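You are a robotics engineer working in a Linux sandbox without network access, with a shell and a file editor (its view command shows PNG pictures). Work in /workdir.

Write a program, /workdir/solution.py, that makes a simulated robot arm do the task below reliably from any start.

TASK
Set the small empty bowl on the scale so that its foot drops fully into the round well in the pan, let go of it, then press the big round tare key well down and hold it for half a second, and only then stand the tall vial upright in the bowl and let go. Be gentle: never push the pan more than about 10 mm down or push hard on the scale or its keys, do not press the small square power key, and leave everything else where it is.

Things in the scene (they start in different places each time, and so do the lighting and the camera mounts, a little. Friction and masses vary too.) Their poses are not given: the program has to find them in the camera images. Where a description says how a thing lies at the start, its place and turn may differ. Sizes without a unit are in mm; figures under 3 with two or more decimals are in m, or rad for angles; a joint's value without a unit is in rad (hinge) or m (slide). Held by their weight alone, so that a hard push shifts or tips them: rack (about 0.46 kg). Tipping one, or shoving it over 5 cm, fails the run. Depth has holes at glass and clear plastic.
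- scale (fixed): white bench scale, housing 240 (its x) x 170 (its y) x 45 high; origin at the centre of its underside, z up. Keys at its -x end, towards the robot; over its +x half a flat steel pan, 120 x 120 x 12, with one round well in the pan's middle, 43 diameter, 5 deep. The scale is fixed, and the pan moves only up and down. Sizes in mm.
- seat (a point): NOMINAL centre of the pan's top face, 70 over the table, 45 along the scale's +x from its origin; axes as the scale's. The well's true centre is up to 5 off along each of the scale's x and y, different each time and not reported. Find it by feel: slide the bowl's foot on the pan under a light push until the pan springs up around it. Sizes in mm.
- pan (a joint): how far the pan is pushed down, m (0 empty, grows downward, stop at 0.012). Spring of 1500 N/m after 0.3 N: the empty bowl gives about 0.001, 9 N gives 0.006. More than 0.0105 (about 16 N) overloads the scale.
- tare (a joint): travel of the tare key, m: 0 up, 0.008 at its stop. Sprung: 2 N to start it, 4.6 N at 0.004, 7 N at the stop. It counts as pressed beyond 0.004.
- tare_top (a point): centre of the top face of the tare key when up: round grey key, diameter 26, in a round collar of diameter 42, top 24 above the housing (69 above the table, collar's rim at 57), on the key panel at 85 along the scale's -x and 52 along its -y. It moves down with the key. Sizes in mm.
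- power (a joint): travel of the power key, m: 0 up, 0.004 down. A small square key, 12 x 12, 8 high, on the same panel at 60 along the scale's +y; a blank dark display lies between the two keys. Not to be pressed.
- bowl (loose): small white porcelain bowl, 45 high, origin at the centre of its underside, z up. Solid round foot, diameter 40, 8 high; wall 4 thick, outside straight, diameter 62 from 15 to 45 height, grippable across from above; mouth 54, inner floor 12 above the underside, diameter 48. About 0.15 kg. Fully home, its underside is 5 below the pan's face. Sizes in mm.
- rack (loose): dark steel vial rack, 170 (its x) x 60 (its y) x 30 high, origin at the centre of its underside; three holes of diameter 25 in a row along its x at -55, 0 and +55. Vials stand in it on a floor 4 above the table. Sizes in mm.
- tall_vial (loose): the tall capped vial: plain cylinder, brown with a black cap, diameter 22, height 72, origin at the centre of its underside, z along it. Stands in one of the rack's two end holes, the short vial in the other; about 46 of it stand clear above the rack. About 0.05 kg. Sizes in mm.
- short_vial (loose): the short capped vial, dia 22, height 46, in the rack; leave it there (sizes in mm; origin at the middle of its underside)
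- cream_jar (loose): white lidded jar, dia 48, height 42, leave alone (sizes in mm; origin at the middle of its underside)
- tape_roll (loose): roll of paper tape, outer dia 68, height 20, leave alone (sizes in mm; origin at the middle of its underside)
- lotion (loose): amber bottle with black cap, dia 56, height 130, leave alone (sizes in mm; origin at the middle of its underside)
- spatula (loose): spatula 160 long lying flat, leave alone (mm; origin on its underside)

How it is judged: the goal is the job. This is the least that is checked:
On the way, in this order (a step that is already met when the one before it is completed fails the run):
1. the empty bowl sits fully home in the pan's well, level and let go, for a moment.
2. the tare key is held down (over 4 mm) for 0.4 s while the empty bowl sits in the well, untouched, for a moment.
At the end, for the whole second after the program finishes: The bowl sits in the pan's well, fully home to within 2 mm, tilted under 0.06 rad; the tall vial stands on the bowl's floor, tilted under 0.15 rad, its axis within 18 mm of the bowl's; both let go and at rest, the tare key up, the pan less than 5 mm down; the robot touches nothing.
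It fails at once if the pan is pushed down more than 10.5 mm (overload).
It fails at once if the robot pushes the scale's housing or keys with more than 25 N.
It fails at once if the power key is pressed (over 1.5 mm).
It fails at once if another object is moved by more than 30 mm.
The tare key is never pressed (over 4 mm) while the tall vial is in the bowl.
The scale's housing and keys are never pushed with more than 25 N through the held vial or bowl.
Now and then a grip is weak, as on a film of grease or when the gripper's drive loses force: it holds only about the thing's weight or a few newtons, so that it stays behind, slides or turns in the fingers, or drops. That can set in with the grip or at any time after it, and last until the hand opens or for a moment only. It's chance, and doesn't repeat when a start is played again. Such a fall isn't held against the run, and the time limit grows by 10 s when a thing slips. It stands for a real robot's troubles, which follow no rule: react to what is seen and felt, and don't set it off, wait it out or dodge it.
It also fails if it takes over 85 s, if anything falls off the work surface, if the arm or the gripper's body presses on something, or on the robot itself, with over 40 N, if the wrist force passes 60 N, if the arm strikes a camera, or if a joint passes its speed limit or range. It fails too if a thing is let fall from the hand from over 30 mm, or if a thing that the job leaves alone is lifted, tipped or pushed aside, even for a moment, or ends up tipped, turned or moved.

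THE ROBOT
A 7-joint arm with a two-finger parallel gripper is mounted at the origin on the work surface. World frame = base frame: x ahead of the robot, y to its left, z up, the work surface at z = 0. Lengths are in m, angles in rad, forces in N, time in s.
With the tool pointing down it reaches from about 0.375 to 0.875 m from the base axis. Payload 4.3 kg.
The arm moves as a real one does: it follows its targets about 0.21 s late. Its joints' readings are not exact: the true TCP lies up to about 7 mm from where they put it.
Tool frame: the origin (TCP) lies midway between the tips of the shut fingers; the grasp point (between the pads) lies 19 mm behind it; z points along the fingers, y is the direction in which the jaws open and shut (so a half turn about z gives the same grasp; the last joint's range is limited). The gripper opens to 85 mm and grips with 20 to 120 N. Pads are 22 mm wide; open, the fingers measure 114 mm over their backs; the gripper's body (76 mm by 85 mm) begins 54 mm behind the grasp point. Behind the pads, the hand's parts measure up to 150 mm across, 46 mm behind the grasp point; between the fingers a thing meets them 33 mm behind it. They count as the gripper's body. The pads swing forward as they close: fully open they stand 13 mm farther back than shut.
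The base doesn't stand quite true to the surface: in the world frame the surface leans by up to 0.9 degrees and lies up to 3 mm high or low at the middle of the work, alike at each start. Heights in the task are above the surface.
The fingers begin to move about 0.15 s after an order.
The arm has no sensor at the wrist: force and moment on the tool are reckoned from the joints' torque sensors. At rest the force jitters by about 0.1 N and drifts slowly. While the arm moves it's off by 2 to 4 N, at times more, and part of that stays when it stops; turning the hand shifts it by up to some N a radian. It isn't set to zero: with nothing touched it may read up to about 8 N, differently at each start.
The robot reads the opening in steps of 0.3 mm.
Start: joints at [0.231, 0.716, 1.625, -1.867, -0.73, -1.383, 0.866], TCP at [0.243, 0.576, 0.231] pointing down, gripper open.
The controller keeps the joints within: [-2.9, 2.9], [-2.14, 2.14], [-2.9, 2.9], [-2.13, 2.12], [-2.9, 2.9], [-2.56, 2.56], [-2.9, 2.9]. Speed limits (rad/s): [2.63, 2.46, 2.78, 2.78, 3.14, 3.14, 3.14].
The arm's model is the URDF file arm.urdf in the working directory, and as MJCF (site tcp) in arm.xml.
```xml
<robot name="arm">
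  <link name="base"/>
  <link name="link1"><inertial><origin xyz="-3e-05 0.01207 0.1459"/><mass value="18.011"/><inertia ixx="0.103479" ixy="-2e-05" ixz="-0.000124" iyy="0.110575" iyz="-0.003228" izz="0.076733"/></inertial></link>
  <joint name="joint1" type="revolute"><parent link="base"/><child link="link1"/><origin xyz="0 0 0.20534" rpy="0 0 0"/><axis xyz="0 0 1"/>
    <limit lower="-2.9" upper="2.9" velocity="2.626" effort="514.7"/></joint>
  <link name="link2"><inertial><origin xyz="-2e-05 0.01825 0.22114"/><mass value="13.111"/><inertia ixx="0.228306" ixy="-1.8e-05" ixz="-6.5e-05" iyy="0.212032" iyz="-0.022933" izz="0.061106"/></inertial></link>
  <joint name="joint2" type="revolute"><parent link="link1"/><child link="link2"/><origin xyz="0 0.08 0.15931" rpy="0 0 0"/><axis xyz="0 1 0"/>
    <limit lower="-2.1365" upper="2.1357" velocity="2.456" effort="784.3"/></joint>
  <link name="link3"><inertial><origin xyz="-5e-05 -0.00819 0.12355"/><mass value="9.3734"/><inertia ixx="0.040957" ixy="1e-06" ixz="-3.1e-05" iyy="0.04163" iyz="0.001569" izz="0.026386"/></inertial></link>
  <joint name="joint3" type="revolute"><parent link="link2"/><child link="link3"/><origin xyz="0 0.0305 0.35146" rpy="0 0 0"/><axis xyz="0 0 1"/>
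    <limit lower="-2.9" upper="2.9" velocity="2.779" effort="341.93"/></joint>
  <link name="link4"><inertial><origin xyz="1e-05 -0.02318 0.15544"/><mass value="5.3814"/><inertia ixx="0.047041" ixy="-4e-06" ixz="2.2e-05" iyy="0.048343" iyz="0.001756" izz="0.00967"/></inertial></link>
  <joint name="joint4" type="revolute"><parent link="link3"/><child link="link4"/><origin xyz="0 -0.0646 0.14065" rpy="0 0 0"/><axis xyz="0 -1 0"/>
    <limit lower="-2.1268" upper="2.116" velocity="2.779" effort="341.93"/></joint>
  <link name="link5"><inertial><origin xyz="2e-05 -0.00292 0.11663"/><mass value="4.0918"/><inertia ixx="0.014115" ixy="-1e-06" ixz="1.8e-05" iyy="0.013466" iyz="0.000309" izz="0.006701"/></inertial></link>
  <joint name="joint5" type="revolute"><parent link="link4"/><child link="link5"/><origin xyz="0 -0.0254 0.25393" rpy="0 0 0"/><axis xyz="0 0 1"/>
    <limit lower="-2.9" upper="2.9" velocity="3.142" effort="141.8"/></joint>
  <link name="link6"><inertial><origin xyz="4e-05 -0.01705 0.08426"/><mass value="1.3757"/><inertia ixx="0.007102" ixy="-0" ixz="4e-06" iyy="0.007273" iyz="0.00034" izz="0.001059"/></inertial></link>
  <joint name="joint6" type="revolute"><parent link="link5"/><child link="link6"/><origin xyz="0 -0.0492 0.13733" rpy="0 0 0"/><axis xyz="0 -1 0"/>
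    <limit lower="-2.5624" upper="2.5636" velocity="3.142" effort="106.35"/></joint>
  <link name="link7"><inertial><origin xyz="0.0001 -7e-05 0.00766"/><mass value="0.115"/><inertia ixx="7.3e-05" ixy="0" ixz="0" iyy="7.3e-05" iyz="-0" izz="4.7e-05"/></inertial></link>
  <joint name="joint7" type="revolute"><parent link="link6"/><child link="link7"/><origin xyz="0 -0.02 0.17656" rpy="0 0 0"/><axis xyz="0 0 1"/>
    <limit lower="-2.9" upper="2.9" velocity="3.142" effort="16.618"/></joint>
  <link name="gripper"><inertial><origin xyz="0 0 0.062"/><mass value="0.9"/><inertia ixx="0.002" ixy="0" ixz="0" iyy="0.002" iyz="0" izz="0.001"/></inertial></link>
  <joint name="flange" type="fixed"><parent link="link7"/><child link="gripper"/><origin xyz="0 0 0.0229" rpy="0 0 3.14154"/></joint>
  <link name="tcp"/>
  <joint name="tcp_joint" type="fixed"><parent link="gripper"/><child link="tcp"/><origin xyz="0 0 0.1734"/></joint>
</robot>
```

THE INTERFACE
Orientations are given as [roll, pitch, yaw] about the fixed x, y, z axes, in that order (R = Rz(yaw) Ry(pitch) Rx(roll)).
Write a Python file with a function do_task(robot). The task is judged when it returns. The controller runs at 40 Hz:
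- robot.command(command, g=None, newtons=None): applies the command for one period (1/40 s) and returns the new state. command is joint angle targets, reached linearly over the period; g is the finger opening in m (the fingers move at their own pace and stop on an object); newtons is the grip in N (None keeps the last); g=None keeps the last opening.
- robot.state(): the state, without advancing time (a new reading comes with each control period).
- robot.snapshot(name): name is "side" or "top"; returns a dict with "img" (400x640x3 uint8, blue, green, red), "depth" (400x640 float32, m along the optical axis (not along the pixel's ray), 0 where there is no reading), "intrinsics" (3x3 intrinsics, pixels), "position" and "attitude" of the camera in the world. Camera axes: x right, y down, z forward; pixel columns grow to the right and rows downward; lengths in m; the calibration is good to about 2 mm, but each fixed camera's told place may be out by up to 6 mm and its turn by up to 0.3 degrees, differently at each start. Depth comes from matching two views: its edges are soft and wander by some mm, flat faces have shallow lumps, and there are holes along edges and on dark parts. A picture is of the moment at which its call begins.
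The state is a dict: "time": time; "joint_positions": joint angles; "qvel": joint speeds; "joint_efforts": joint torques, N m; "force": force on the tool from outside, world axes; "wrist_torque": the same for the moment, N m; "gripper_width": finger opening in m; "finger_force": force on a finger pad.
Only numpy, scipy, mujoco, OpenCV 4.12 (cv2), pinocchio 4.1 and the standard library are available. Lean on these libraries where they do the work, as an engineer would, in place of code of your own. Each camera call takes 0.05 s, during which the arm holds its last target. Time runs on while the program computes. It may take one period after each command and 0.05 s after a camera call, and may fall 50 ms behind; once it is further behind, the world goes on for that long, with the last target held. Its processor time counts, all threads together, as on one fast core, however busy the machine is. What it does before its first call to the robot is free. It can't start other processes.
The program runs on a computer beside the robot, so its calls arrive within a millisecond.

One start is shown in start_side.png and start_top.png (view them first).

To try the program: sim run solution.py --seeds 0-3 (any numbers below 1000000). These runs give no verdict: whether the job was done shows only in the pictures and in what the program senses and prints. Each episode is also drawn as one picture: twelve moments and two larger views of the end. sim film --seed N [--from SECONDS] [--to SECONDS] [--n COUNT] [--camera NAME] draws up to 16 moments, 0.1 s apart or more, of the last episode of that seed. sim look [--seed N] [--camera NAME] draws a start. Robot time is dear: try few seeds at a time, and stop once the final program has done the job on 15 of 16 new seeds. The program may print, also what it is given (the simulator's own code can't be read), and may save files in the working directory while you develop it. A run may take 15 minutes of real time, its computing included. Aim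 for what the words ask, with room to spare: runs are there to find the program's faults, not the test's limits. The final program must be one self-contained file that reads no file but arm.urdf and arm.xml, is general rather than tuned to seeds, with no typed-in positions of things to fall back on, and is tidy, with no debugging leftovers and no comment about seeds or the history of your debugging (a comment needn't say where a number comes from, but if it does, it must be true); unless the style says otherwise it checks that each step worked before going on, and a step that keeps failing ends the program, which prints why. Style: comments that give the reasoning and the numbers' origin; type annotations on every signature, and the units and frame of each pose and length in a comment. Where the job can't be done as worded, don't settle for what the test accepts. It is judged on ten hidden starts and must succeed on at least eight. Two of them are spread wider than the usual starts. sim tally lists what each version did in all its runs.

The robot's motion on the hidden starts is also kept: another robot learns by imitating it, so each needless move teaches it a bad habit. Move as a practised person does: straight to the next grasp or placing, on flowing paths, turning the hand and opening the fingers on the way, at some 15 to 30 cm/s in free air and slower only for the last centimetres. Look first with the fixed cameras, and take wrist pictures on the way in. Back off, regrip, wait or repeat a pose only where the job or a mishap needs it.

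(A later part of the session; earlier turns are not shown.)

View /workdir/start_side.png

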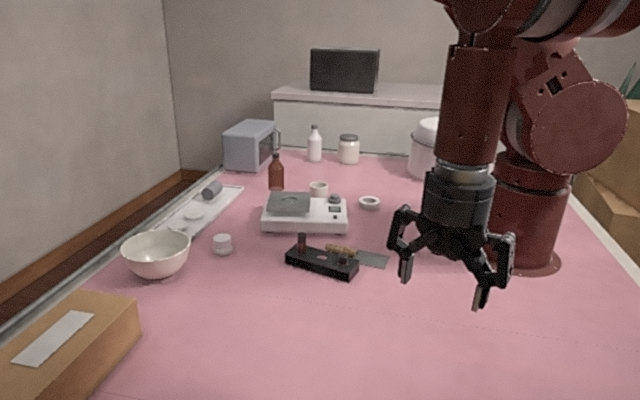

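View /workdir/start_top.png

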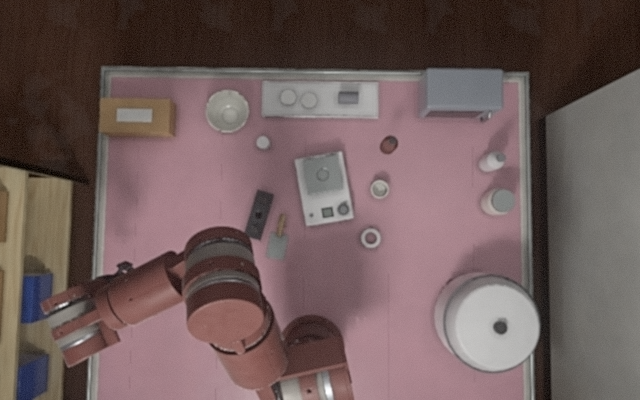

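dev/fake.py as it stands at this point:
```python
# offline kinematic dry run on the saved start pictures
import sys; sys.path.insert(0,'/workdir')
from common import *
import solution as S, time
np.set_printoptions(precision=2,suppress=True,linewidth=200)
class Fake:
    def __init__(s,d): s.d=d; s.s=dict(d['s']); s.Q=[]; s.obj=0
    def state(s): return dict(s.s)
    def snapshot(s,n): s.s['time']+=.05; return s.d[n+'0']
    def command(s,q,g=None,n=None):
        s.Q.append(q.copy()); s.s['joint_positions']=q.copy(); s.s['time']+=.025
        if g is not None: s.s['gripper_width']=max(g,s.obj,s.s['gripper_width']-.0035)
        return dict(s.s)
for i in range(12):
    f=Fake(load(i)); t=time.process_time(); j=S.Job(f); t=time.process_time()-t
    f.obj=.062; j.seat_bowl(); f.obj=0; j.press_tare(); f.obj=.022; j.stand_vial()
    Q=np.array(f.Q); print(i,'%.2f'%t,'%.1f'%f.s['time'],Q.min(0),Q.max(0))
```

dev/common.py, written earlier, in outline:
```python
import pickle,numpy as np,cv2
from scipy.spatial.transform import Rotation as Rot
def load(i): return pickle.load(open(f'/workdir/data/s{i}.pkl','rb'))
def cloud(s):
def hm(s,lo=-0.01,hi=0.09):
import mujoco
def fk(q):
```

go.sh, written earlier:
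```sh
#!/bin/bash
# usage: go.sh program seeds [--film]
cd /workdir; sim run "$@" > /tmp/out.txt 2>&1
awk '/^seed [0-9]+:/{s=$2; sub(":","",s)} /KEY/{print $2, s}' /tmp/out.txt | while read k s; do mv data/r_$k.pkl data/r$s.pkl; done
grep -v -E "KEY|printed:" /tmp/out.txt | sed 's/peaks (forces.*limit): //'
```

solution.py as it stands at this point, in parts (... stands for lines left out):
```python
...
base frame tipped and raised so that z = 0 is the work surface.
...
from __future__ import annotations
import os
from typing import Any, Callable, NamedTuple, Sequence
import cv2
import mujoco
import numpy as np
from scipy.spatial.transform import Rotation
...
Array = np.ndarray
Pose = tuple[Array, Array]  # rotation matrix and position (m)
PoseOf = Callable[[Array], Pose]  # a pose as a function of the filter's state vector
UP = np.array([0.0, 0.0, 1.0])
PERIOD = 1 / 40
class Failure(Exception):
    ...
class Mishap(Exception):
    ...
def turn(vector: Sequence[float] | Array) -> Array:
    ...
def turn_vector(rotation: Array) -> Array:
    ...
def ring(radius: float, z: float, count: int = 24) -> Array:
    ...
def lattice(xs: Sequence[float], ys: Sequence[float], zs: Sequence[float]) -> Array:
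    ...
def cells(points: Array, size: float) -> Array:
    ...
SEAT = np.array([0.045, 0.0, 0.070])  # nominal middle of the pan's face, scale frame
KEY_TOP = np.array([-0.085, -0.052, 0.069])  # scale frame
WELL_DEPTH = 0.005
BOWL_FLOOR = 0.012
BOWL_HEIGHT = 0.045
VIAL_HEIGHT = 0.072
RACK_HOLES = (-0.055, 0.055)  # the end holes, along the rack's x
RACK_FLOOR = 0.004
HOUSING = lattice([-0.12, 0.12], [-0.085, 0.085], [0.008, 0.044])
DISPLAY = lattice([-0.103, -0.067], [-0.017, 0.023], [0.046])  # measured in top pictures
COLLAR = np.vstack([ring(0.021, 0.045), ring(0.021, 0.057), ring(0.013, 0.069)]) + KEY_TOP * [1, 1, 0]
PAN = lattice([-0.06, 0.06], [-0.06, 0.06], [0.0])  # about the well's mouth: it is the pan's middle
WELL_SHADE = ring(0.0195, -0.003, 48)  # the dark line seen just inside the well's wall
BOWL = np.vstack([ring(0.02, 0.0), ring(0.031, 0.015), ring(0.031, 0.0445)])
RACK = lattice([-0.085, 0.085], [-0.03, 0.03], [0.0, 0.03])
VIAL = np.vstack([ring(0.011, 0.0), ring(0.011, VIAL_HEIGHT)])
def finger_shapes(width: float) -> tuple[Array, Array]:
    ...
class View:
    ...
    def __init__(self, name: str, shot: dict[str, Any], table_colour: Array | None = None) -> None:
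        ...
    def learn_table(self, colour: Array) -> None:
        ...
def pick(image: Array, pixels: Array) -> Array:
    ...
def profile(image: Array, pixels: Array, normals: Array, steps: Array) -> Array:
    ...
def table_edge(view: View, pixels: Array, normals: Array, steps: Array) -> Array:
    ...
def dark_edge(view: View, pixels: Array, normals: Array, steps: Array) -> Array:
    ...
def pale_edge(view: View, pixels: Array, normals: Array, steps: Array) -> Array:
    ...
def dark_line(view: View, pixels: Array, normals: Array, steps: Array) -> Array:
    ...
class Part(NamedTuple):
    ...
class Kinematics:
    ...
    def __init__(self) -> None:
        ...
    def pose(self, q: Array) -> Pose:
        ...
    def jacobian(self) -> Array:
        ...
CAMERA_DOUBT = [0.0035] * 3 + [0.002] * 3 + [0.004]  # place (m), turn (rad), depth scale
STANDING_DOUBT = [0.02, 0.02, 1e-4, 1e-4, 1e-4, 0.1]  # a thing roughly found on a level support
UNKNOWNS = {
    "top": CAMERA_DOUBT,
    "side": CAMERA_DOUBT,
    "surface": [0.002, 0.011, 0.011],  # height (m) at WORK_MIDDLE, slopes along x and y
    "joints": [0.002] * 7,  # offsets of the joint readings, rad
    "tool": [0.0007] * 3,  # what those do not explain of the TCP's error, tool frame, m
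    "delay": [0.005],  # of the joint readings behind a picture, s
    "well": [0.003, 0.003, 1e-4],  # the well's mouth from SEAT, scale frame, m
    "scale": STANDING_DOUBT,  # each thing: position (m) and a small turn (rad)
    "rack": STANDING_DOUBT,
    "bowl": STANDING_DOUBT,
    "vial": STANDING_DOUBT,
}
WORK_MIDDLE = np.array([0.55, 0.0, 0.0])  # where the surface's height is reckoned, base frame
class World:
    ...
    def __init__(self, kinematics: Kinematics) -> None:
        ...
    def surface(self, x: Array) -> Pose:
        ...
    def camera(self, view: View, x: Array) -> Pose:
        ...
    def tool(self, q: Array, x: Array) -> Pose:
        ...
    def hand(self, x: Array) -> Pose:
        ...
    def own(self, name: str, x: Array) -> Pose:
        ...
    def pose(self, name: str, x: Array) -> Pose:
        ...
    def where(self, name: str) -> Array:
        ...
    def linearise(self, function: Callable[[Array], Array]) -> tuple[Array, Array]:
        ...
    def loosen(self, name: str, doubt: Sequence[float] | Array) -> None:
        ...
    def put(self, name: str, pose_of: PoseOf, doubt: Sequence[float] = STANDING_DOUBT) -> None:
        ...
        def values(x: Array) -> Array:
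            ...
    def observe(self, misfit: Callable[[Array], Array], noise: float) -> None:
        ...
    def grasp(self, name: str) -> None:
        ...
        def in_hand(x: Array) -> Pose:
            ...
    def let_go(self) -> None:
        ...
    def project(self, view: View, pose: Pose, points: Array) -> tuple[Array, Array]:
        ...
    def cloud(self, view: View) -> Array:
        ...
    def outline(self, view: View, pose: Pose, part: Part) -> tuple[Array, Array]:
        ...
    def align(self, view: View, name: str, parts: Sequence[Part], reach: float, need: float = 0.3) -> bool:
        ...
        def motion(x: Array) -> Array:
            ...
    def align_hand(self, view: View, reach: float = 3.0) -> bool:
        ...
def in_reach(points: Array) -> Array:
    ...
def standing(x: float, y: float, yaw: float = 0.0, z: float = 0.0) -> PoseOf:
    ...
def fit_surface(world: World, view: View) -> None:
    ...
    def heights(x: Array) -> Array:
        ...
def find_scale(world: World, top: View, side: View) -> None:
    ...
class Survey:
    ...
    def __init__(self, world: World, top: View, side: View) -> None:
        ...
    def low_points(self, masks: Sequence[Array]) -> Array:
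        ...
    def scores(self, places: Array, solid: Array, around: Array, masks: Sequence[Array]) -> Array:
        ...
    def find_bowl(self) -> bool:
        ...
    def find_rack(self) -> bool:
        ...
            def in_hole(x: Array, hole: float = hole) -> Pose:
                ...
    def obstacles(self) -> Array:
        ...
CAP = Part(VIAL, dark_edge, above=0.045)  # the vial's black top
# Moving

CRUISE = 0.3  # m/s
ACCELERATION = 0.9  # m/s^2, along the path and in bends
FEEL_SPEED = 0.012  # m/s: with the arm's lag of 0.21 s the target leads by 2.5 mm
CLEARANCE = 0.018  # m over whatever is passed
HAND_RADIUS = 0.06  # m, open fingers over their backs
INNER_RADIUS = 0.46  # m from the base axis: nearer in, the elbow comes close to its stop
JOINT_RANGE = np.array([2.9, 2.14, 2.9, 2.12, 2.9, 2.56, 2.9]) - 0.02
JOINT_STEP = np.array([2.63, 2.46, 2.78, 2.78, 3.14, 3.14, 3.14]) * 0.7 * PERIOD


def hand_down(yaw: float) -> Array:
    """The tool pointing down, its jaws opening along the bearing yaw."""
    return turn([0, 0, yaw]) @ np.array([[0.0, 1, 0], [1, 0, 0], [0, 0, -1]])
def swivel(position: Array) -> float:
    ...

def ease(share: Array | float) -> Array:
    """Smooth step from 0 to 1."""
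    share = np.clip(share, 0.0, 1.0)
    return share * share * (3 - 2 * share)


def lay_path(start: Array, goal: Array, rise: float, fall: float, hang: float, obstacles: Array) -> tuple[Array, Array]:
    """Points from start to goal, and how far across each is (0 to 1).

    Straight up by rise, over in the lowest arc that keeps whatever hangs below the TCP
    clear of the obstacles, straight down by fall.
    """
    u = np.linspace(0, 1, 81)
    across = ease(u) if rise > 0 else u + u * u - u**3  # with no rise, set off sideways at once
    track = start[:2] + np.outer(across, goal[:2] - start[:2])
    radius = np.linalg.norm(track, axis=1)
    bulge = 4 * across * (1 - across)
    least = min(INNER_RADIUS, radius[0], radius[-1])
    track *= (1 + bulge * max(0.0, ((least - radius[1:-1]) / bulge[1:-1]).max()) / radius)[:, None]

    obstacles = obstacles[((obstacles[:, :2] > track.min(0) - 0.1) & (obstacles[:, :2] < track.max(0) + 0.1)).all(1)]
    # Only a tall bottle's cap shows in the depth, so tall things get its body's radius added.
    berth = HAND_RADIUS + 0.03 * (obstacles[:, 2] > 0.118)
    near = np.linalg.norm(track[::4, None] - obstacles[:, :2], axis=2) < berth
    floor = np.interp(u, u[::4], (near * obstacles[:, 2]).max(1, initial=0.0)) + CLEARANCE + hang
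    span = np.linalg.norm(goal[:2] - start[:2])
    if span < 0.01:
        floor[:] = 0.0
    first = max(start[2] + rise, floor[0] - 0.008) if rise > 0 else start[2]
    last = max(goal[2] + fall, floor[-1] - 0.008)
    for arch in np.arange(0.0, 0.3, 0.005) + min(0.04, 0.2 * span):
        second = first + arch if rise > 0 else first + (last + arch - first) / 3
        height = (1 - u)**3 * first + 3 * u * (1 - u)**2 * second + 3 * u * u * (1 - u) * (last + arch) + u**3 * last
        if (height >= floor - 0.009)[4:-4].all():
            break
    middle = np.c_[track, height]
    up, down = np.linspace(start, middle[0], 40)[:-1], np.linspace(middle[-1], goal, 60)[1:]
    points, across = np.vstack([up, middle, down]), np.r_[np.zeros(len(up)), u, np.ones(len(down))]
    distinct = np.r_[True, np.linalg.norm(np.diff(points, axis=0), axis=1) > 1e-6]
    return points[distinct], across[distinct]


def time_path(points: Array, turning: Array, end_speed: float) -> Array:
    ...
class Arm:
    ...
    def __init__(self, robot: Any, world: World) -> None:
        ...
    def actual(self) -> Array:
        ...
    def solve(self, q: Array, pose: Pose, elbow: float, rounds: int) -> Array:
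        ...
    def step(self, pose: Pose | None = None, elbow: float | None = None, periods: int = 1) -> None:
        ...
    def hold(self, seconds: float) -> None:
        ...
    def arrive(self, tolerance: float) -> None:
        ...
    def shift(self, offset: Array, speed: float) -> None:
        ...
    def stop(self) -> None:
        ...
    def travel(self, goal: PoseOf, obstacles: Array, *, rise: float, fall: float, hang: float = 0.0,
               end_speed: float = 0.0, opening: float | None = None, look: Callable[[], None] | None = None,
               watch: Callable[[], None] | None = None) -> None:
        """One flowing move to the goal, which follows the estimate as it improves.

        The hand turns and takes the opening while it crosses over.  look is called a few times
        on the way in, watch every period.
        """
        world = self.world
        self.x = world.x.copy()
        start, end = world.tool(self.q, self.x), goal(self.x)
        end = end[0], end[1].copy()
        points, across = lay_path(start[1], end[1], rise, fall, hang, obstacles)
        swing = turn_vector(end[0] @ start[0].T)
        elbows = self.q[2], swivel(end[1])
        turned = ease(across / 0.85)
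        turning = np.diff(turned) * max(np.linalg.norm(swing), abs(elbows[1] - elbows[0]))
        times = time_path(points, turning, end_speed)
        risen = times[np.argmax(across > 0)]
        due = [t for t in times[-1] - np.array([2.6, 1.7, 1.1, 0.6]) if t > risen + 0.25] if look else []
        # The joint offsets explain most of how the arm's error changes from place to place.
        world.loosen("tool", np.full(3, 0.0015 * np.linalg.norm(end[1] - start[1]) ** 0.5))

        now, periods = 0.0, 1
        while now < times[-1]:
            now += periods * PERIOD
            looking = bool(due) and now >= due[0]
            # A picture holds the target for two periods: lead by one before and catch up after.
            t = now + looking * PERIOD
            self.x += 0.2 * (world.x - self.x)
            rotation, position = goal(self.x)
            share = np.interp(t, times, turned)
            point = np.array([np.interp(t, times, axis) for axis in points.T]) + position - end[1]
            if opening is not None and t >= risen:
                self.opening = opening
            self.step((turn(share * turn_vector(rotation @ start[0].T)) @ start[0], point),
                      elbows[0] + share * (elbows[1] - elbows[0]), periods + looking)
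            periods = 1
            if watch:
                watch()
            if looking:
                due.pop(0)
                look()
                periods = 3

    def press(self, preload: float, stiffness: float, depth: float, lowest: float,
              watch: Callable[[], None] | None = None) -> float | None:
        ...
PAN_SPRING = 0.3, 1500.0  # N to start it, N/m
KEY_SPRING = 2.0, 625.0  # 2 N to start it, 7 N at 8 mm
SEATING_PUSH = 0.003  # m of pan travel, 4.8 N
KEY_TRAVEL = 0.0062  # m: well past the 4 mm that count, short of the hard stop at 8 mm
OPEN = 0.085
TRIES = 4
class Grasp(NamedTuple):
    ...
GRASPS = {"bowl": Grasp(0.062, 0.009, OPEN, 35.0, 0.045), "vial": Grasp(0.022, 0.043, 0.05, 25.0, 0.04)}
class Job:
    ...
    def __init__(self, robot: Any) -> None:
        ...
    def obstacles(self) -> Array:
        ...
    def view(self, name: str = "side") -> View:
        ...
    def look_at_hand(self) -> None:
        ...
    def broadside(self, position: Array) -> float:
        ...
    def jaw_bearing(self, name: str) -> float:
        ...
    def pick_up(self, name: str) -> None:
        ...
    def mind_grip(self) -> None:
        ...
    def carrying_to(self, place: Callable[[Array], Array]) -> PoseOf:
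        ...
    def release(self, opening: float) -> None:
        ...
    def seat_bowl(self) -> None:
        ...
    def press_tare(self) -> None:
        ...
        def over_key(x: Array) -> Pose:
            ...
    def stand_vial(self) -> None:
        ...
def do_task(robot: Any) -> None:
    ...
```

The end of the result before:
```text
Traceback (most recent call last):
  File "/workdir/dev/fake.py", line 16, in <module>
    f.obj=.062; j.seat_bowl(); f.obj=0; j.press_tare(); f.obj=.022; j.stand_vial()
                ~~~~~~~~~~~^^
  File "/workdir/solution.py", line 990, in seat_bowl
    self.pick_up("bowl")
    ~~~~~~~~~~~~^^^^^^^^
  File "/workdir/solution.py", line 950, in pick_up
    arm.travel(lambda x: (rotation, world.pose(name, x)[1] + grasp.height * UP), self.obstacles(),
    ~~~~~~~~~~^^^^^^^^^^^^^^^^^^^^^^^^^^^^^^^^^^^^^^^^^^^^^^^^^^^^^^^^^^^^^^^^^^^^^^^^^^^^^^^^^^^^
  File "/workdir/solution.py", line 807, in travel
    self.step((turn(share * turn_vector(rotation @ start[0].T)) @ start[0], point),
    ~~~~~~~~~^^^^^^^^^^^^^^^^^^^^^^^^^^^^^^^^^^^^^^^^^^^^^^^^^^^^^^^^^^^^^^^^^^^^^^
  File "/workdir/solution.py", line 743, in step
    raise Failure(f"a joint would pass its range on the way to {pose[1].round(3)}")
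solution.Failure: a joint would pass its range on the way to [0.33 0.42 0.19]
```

```bash
cd /workdir; wc solution.py; python - <<'E'
s=open('solution.py').read()
s=s.replace('''def lay_path(start: Array, goal: Array, rise: float, fall: float, hang: float, obstacles: Array) -> tuple[Array, Array]:
    """Points from start to goal, and how far across each is (0 to 1).
''','''def lay_path(start: Array, goal: Array, rise: float, fall: float, hang: float, obstacles: Array,
             elbows: tuple[float, float]) -> tuple[Array, Array]:
    """Points from start to goal, and at each the share (0 to 1) of the turning that is done.
''')
s=s.replace('''    least = min(INNER_RADIUS, radius[0], radius[-1])
    track *= (1 + bulge * max(0.0, ((least - radius[1:-1]) / bulge[1:-1]).max()) / radius)[:, None]
''','''    turned = ease(u / 0.75)
    # Bow away from the base where joint 4 would come near its stop; that radius depends on joint 3.
    least = np.interp(elbows[0] + turned * (elbows[1] - elbows[0]), [-0.7, -0.15, 0.8, 1.6], [0.37, 0.45, 0.54, 0.585])
    lack = least - radius - max(0.0, least[0] - radius[0], least[-1] - radius[-1])
    track *= (1 + bulge * max(0.0, (lack / (bulge + 1e-3)).max()) / radius)[:, None]
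''')
s=s.replace("points, across = np.vstack([up, middle, down]), np.r_[np.zeros(len(up)), u, np.ones(len(down))]","points, turned = np.vstack([up, middle, down]), np.r_[np.zeros(len(up)), turned, np.ones(len(down))]")
s=s.replace("return points[distinct], across[distinct]","return points[distinct], turned[distinct]")
s=s.replace('''        points, across = lay_path(start[1], end[1], rise, fall, hang, obstacles)
        swing = turn_vector(end[0] @ start[0].T)
        elbows = self.q[2], swivel(end[1])
        turned = ease(across / 0.85)
''','''        elbows = self.q[2], swivel(end[1])
        points, turned = lay_path(start[1], end[1], rise, fall, hang, obstacles, elbows)
        swing = turn_vector(end[0] @ start[0].T)
''').replace("np.argmax(across > 0)","np.argmax(turned > 0)")
s=s.replace("INNER_RADIUS = 0.46  # m from the base axis: nearer in, the elbow comes close to its stop\n","")
open('solution.py','w').write(s)
E
python dev/fake.py | grep -v None
```

```text
 1047  6681 52462 solution.py
0 0.52 19.9 [-0.53  0.41 -0.15 -2.02 -0.73 -1.38 -2.44] [ 0.75  0.93  1.62 -1.21  0.2  -0.62  0.86]
1 0.46 17.2 [-0.34  0.46 -0.36 -1.94 -0.73 -1.38 -2.59] [ 0.91  0.88  1.62 -1.29  0.45 -0.61  0.86]
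2 0.47 19.2 [-0.35  0.41 -0.15 -2.03 -0.73 -1.38 -2.57] [ 0.72  0.98  1.62 -1.28  0.19 -0.64  0.86]
3 0.48 17.3 [-0.18  0.4  -0.47 -2.01 -0.73 -1.38 -2.32] [ 0.85  0.81  1.62 -1.46  0.61 -0.54  0.86]
4 0.49 16.9 [-0.47  0.53 -0.25 -1.9  -0.73 -1.38 -2.36] [ 0.83  0.95  1.62 -1.39  0.3  -0.63  0.86]
5 0.49 17.6 [-0.08  0.4  -0.3  -2.01 -0.73 -1.38 -2.25] [ 0.72  0.98  1.62 -1.19  0.37 -0.55  0.86]
6 0.47 17.4 [-0.11  0.4  -0.21 -2.02 -0.73 -1.38 -2.13] [ 0.77  0.86  1.62 -1.35  0.25 -0.63  0.86]
7 0.50 17.0 [-0.45  0.44 -0.15 -1.98 -0.73 -1.38 -2.39] [ 0.75  1.    1.62 -1.17  0.22 -0.62  0.86]
8 0.50 17.6 [-0.32  0.41 -0.25 -2.02 -0.73 -1.38 -2.28] [ 0.49  0.86  1.62 -1.47  0.29 -0.63  0.86]
9 0.43 18.6 [-0.24  0.41 -0.21 -2.02 -0.73 -1.38 -2.22] [ 1.01  0.89  1.62 -1.3   0.27 -0.6   0.86]
10 0.48 16.3 [-0.31  0.51 -0.31 -1.91 -0.73 -1.38 -2.26] [ 0.74  0.95  1.62 -1.37  0.38 -0.62  0.86]
11 0.51 17.1 [-0.64  0.48 -0.35 -1.92 -0.73 -1.38 -2.49] [ 0.97  0.84  1.62 -1.5   0.41 -0.62  0.86]
```

```bash
cd /workdir; dev/go.sh dev/rec.py --seeds 0-3
cat > dev/show.py <<'E'
import sys; sys.path.insert(0,'/workdir')
from common import *
import solution as S
ims=[]
for i in sys.argv[1:]:
    log,shots,ev=pickle.load(open(f'data/r{i}.pkl','rb'))
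    t=np.array([l[2]['time'] for l in log]); F=np.array([l[2]['force'] for l in log]); P=np.array([fk(l[2]['joint_positions'])[1] for l in log])
    v=np.array([np.linalg.norm(fk(l[2]['joint_positions'])[2][:3]@l[2]['qvel']) for l in log])
    ims+=[plot(t,(F-F[0]).T,H=200,marks=ev,lim=(-8,12),title='seed '+i),plot(t,[v*300,[l[2]['finger_force'] for l in log],P[:,2]*400,[l[2]['gripper_width']*1000 for l in log]],H=140,lim=(0,110))]
cv2.imwrite('pics/d.png',np.vstack(ims))
E
python dev/show.py 0 1 2 3
```

View /workdir/pics/d.png

```text
seed 0: ran (22.76 s, 0.18 s of it while the program computed)
  {'wrist_N': 29.63, 'joint_speed': 0.35}
    seat -2.8093629580402957
    key 2.5798949985610804
    vial -1.8158301075503203
seed 1: ran (20.18 s, 0.16 s of it while the program computed)
  {'wrist_N': 31.52, 'joint_speed': 0.54}
    seat -3.9505408014721826
    key 1.591450226534591
    vial -0.415020926452514
seed 2: ran (22.11 s, 0.16 s of it while the program computed)
  {'wrist_N': 27.38, 'joint_speed': 0.38}
    seat -5.271573675763197
    key 2.225724296511217
    vial -0.8406342649306536
seed 3: ran (20.04 s, 0.17 s of it while the program computed)
  {'wrist_N': 26.42, 'joint_speed': 0.41}
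    seat -4.261230980406802
    key 1.3874085962183176
    vial 1.4636865598847275
seed 0 drawn, picture: /workdir/pics/film_18_0.png
seed 1 drawn, picture: /workdir/pics/film_18_1.png
seed 2 drawn, picture: /workdir/pics/film_18_2.png
seed 3 drawn, picture: /workdir/pics/film_18_3.png
4 run
```

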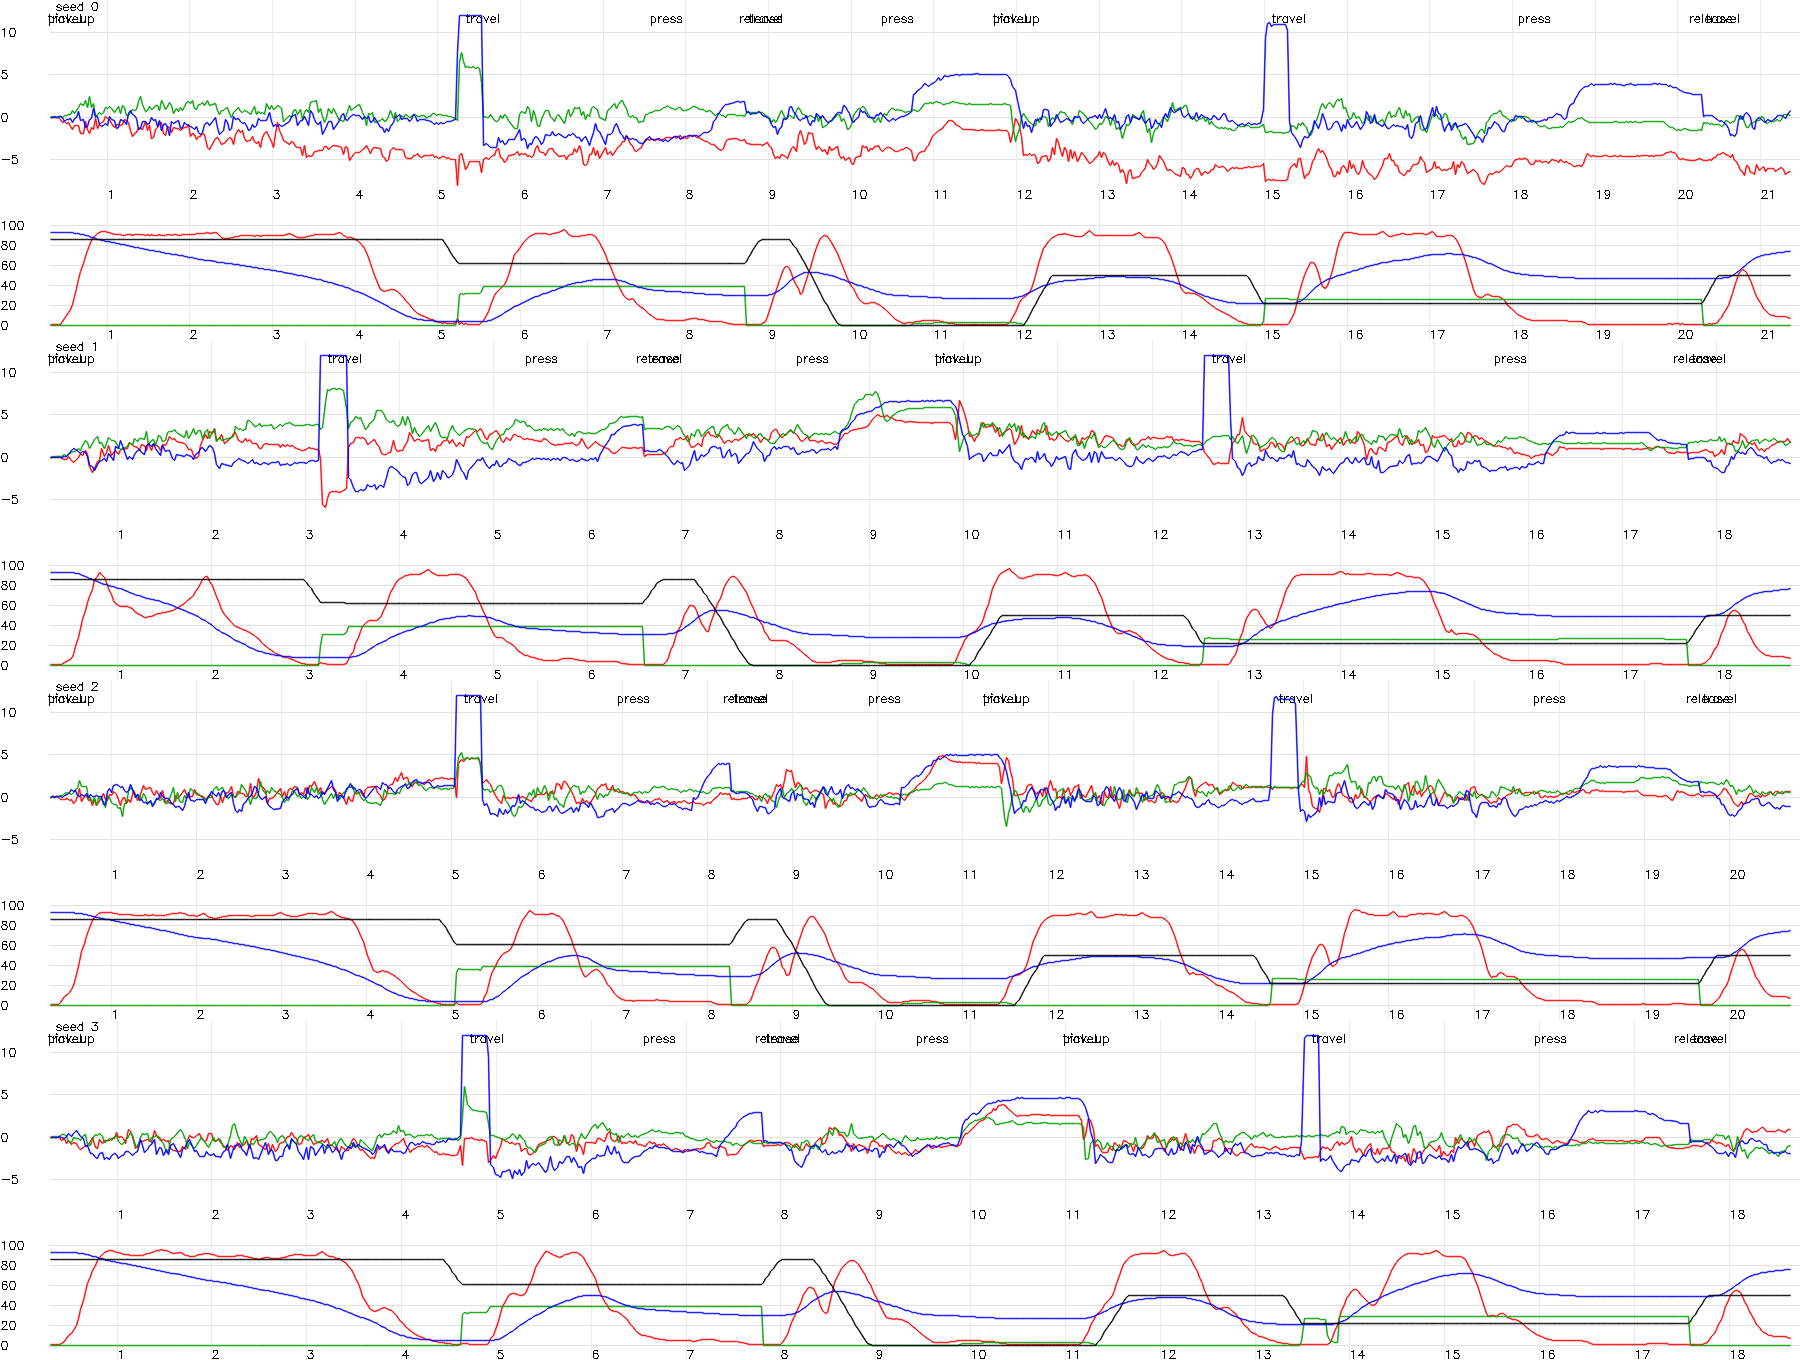

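```bash
cd /workdir; cat >> dev/common.py <<'E'
def restore(S,shot,colour):
    n,st,sh,(x,cov,att,held)=shot; w=S.World(S.Kinematics()); w.x=x.copy(); w.cov=cov.copy(); w.attitude=dict(att); w.held=held; w.reading=st
    return w,S.View(n,sh,colour)
def colour_of(S,shots,n='side'):
    sh=[s for s in shots if s[0]==n][0][2]; v=S.View(n,sh); S.fit_surface(S.World(S.Kinematics()),v); return v.table_colour
def crop(w,v,p,size=300,mm=170):
    c,z=w.project(v,(np.eye(3),p),np.zeros((1,3))); c=c[0]; f=size/(mm/1000/z[0]*v.focal); h=size/2
    return cv2.warpAffine(v.image,np.array([[f,0,h-f*c[0]],[0,f,h-f*c[1]]]),(size,size),flags=cv2.INTER_CUBIC).clip(0,255).astype(np.uint8),lambda uv:((uv-c)*f+h).round().astype(int)
E
cat > dev/c1.py <<'E'
import sys; sys.path.insert(0,'/workdir')
from common import *
import solution as S
rows=[]
for i in sys.argv[1:]:
    log,shots,ev=pickle.load(open(f'data/r{i}.pkl','rb')); col=colour_of(S,shots)
    pr=[t for t,n in ev if n=='press']; side=[s for s in shots[2:] if s[0]=='side']; T=np.array([s[1]['time'] for s in side]); k=[np.searchsorted(T,t) for t in pr]
    row=[]
    for j in (k[0]-1,k[0],k[0]+1,k[1],k[2],len(side)-1):
        w,v=restore(S,side[j],col); im,m=crop(w,v,w.where('well')+[0,0,.02] if j!=k[1] else w.where('hand')); 
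        for nm,c in(('bowl',S.BOWL),('well',S.PAN),('vial',S.VIAL)):
            po=w.pose(nm,w.x); p,_=w.outline(v,po,S.Part(c,None))
            for q in m(w.project(v,po,p)[0])[::2]: cv2.circle(im,tuple(q),0,(0,255,0),-1)
        row.append(im)
    rows.append(np.hstack(row))
cv2.imwrite('pics/d.png',np.vstack(rows))
E
python dev/c1.py 0 1 2 3
```

View /workdir/pics/d.png

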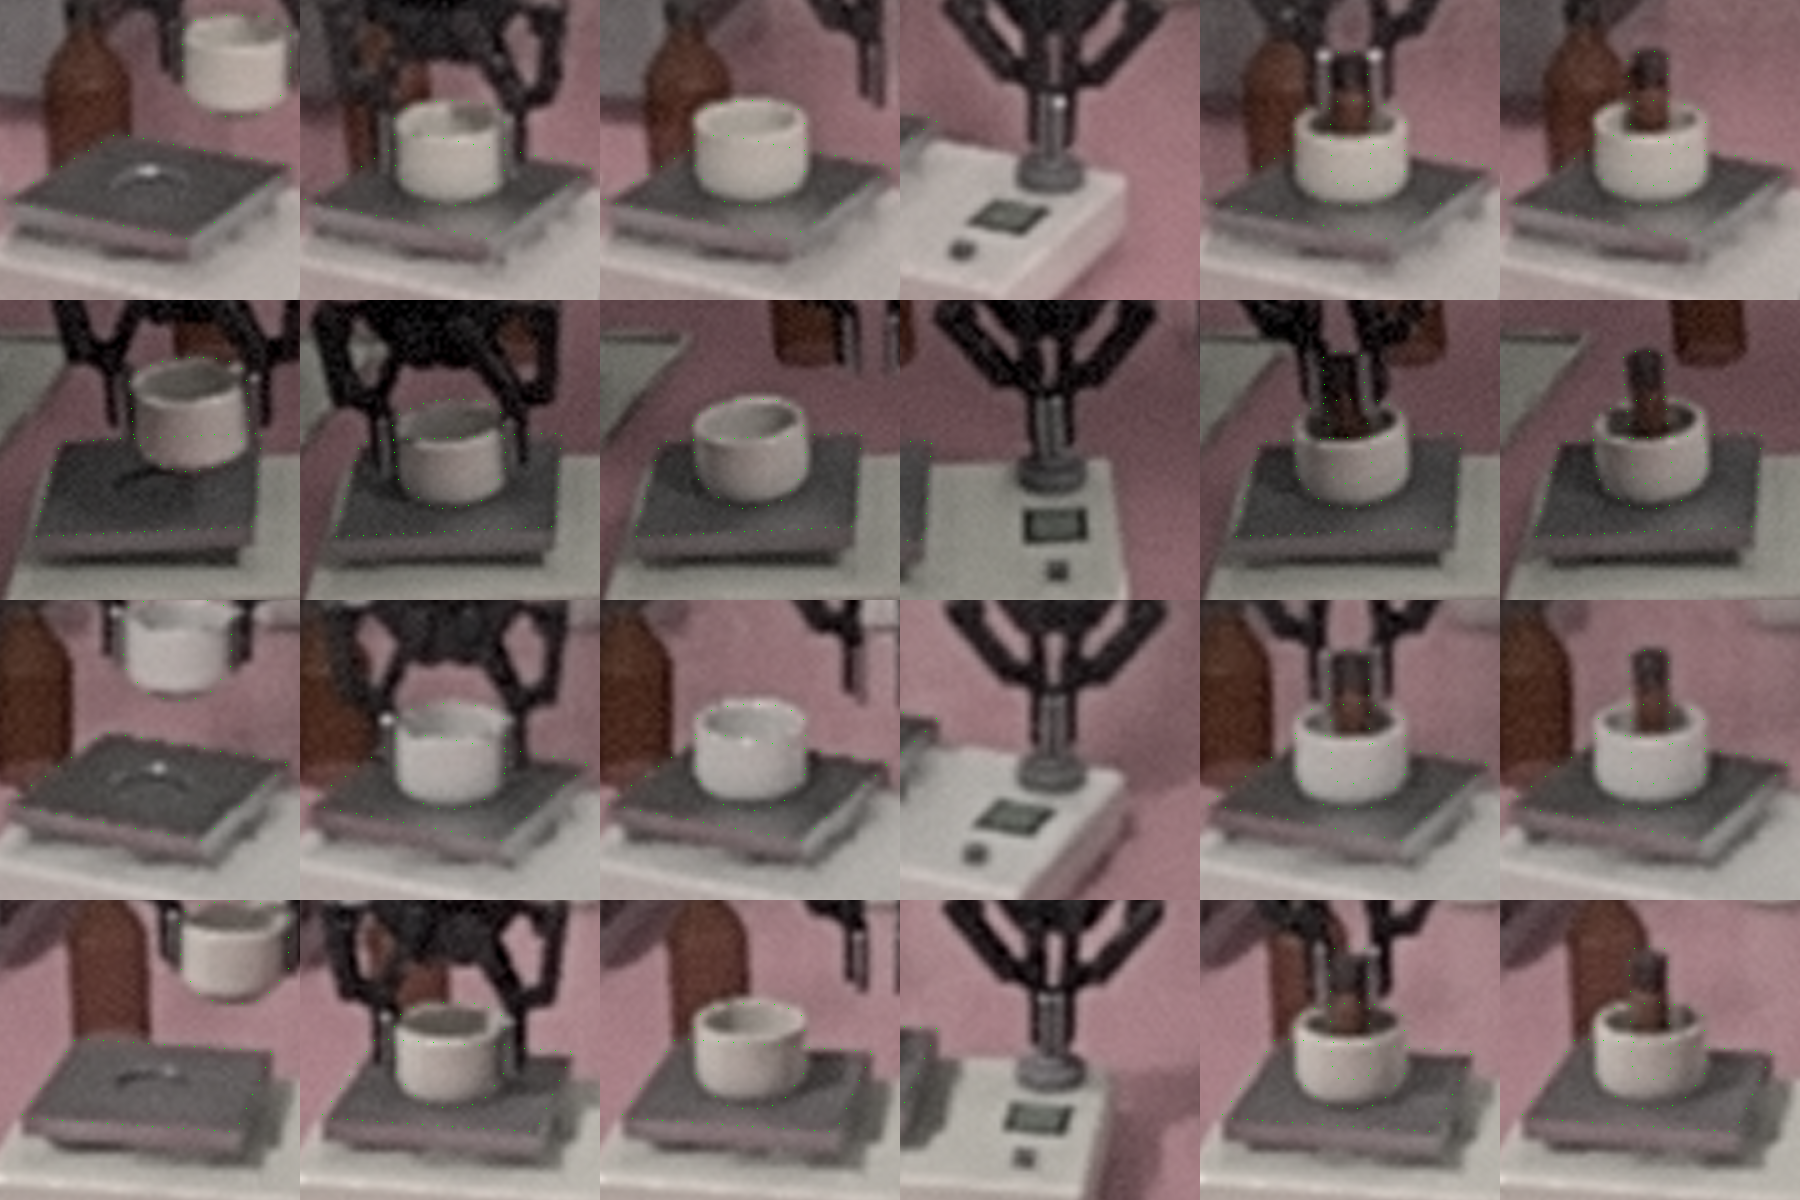

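```bash
cd /workdir; cat > dev/c2.py <<'E'
import sys; sys.path.insert(0,'/workdir')
from common import *
import solution as S
np.set_printoptions(precision=1,suppress=True,linewidth=200)
def shape(zb,rb): return np.vstack([S.ring(rb,zb),S.ring(.031,.015),S.ring(.031,.0445)])
for i in sys.argv[1:]:
    log,shots,ev=pickle.load(open(f'data/r{i}.pkl','rb')); col=colour_of(S,shots)
    pr=[t for t,n in ev if n=='press']; side=[s for s in shots[2:] if s[0]=='side']; T=np.array([s[1]['time'] for s in side]); k=[np.searchsorted(T,t) for t in pr]
    for tag,j in (('air',k[0]-2),('air',k[0]-1),('press',k[0]),('after',k[0]+1),('key',k[1]),('end',len(side)-1)):
        o=[]
        for part in (S.Part(S.BOWL,S.pale_edge,above=.03),S.Part(shape(.009,.026),S.pale_edge,facing=-S.UP),S.Part(shape(.009,.026),S.pale_edge)):
            w,v=restore(S,side[j],col); b0=w.where('bowl')
            if tag=='air': w.align_hand(v); b0=w.where('bowl')
            w.loosen('well',[0,0,.003]); a=w.align(v,'well',[S.Part(S.PAN,S.dark_edge)],2.5)
            w.loosen('bowl',[0,0,.005,0,0,0]); b=w.align(v,'bowl',[part],3)
            o.append((int(b),(w.where('bowl')-(b0 if tag=='air' else w.where('well')))*1000))
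        print(i,tag,int(a),'pan %.1f'%(w.x[w.at['well']][2]*1000),*o[0],*o[1],*o[2])
    w,v=restore(S,side[-1],col); print('  delay %.1f'%(w.x[w.at['delay']][0]*1000),'joints',w.x[w.at['joints']]*1000,'tool',w.x[w.at['tool']]*1000,'side',w.x[w.at['side']]*1000,'top',w.x[w.at['top']]*1000,'surf',w.x[w.at['surface']]*1000)
E
python dev/c2.py 0 1 2 3
```

```text
0 air 1 pan 0.1 1 [-0.2 -0.5  1.2] 1 [-0.  -0.  -1.9] 1 [ 0.   0.1 -0.7]
0 air 1 pan 0.0 1 [-0.2 -0.8  0.3] 1 [-0.2 -0.6 -2.5] 1 [-0.6 -2.2 -1.9]
0 press 1 pan -1.5 1 [-0.8 -1.  -4.6] 1 [-0.1 -0.3 -6.5] 1 [-1.5 -1.4 -5.8]
0 after 1 pan -1.0 1 [-0.4 -0.5 -4. ] 1 [-0.3 -0.4 -6.6] 1 [-0.3 -0.5 -5.2]
0 key 1 pan -0.9 1 [-0.4 -0.6 -4.1] 1 [-0.1 -0.3 -6.6] 1 [-0.3 -0.5 -5.3]
0 end 1 pan -1.3 1 [-0.7 -0.9 -4. ] 1 [-0.5 -0.6 -6.6] 1 [-0.6 -0.7 -5.5]
  delay 0.6 joints [-1.5  2.4 -1.8 -2.9 -0.7 -1.9  0.1] tool [ 1.6  0.  -0.1] side [-0.4  2.4  3.7 -2.2 -3.1 -0.9  2.4] top [-1.9 -1.5 -2.  -1.   1.3  2.2 -1.8] surf [-0.4 -9.3 12.1]
1 air 1 pan -0.2 1 [ 0.  -0.1  6.3] 1 [-0.1  0.2 -1.8] 1 [ 0.   0.4 -1.6]
1 air 1 pan 0.3 1 [ 0.  -0.5  0.1] 1 [-0.1 -0.1 -3.5] 1 [-0.1 -1.1 -2.1]
1 press 1 pan -2.6 1 [-0.4 -0.5 -4.7] 1 [-0.2 -0.2 -6.1] 1 [-1.2 -0.7 -5.6]
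1 after 1 pan -0.3 1 [-0.3 -0.6 -5. ] 1 [-0.6 -0.6 -7. ] 1 [-0.5 -0.6 -6.1]
1 key 1 pan -0.6 1 [-0.5 -0.7 -4.6] 1 [-0.3 -0.5 -6.9] 1 [-0.4 -0.6 -5.9]
1 end 1 pan -1.0 1 [-0.3 -0.5 -3.5] 1 [-0.2 -0.3 -6.7] 1 [-0.4 -0.5 -5.8]
  delay 0.5 joints [-1.6  2.6 -1.5 -2.8 -0.4 -1.4 -0. ] tool [ 1.4 -0.9 -0.3] side [-1.1  2.1  3.6  2.4 -1.7  0.2 -1.4] top [ 3.3 -2.5  0.3 -3.1 -2.2  1.1  0.3] surf [ 0.8 -8.8 13.7]
2 air 1 pan 0.1 1 [ 0.1 -0.1  1.7] 1 [ 0.  -0.2 -1.9] 1 [ 0.  -0.1 -0.6]
2 air 1 pan 0.2 1 [-0.1 -0.5  1.4] 1 [ 0.   0.1 -0.9] 1 [-0.  -0.  -0.1]
2 press 1 pan -2.1 1 [ 0.  -0.4 -4.4] 1 [ 0.2 -0.2 -7. ] 1 [-0.4 -0.5 -6.3]
2 after 1 pan -0.4 1 [ 0.3 -0.3 -4.5] 1 [ 0.1 -0.3 -7.3] 1 [ 0.1 -0.3 -6.2]
2 key 1 pan -0.5 1 [ 0.3 -0.4 -4.2] 1 [ 0.2 -0.3 -7.2] 1 [ 0.1 -0.4 -6. ]
2 end 1 pan -0.8 1 [-0.  -0.6 -4.2] 1 [-0.  -0.5 -7.2] 1 [ 0.  -0.5 -6.2]
  delay -3.1 joints [-1.   1.5 -1.3 -2.4 -1.2 -2.2  0.5] tool [ 1.2  1.1 -1. ] side [-3.6 -0.7  2.7 -1.1  0.5  0.7  0.5] top [-2.5 -0.2 -1.3 -0.5  0.6 -0.7  1.1] surf [ 0.7 -6.6 12.2]
3 air 1 pan 0.3 1 [-0.2 -0.4 -1.4] 1 [-0.1 -0.  -0.7] 1 [-0.2 -0.4 -1.7]
3 air 1 pan 0.3 1 [ 0.  -0.2 -0.5] 1 [ 0.1  0.4 -1. ] 1 [-0.2 -0.7 -1.3]
3 press 1 pan -2.5 1 [ 0.4 -0.1 -4.6] 1 [ 0.7  0.2 -5.6] 1 [ 0.  -0.2 -5.5]
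3 after 1 pan -0.4 1 [ 0.3 -0.1 -4.3] 1 [ 0.4 -0.  -5.8] 1 [-0.1 -0.2 -5.3]
3 key 1 pan -0.5 1 [ 0.4 -0.1 -4.1] 1 [ 0.4 -0.  -5.7] 1 [ 0.  -0.3 -5.2]
3 end 1 pan -1.0 1 [ 0.5 -0.  -4.6] 1 [ 0.3 -0.  -5.5] 1 [ 0.3 -0.1 -5.5]
  delay -0.2 joints [-1.   1.6 -3.1 -2.8 -1.3 -1.3  0.3] tool [ 1.2 -0.  -1.1] side [ 0.4 -3.   1.6  4.3 -0.4  0.4  4.4] top [-0.1  4.3 -2.8  1.  -0.4  0.3  5.5] surf [ 1.5 -7.1 10.2]
```

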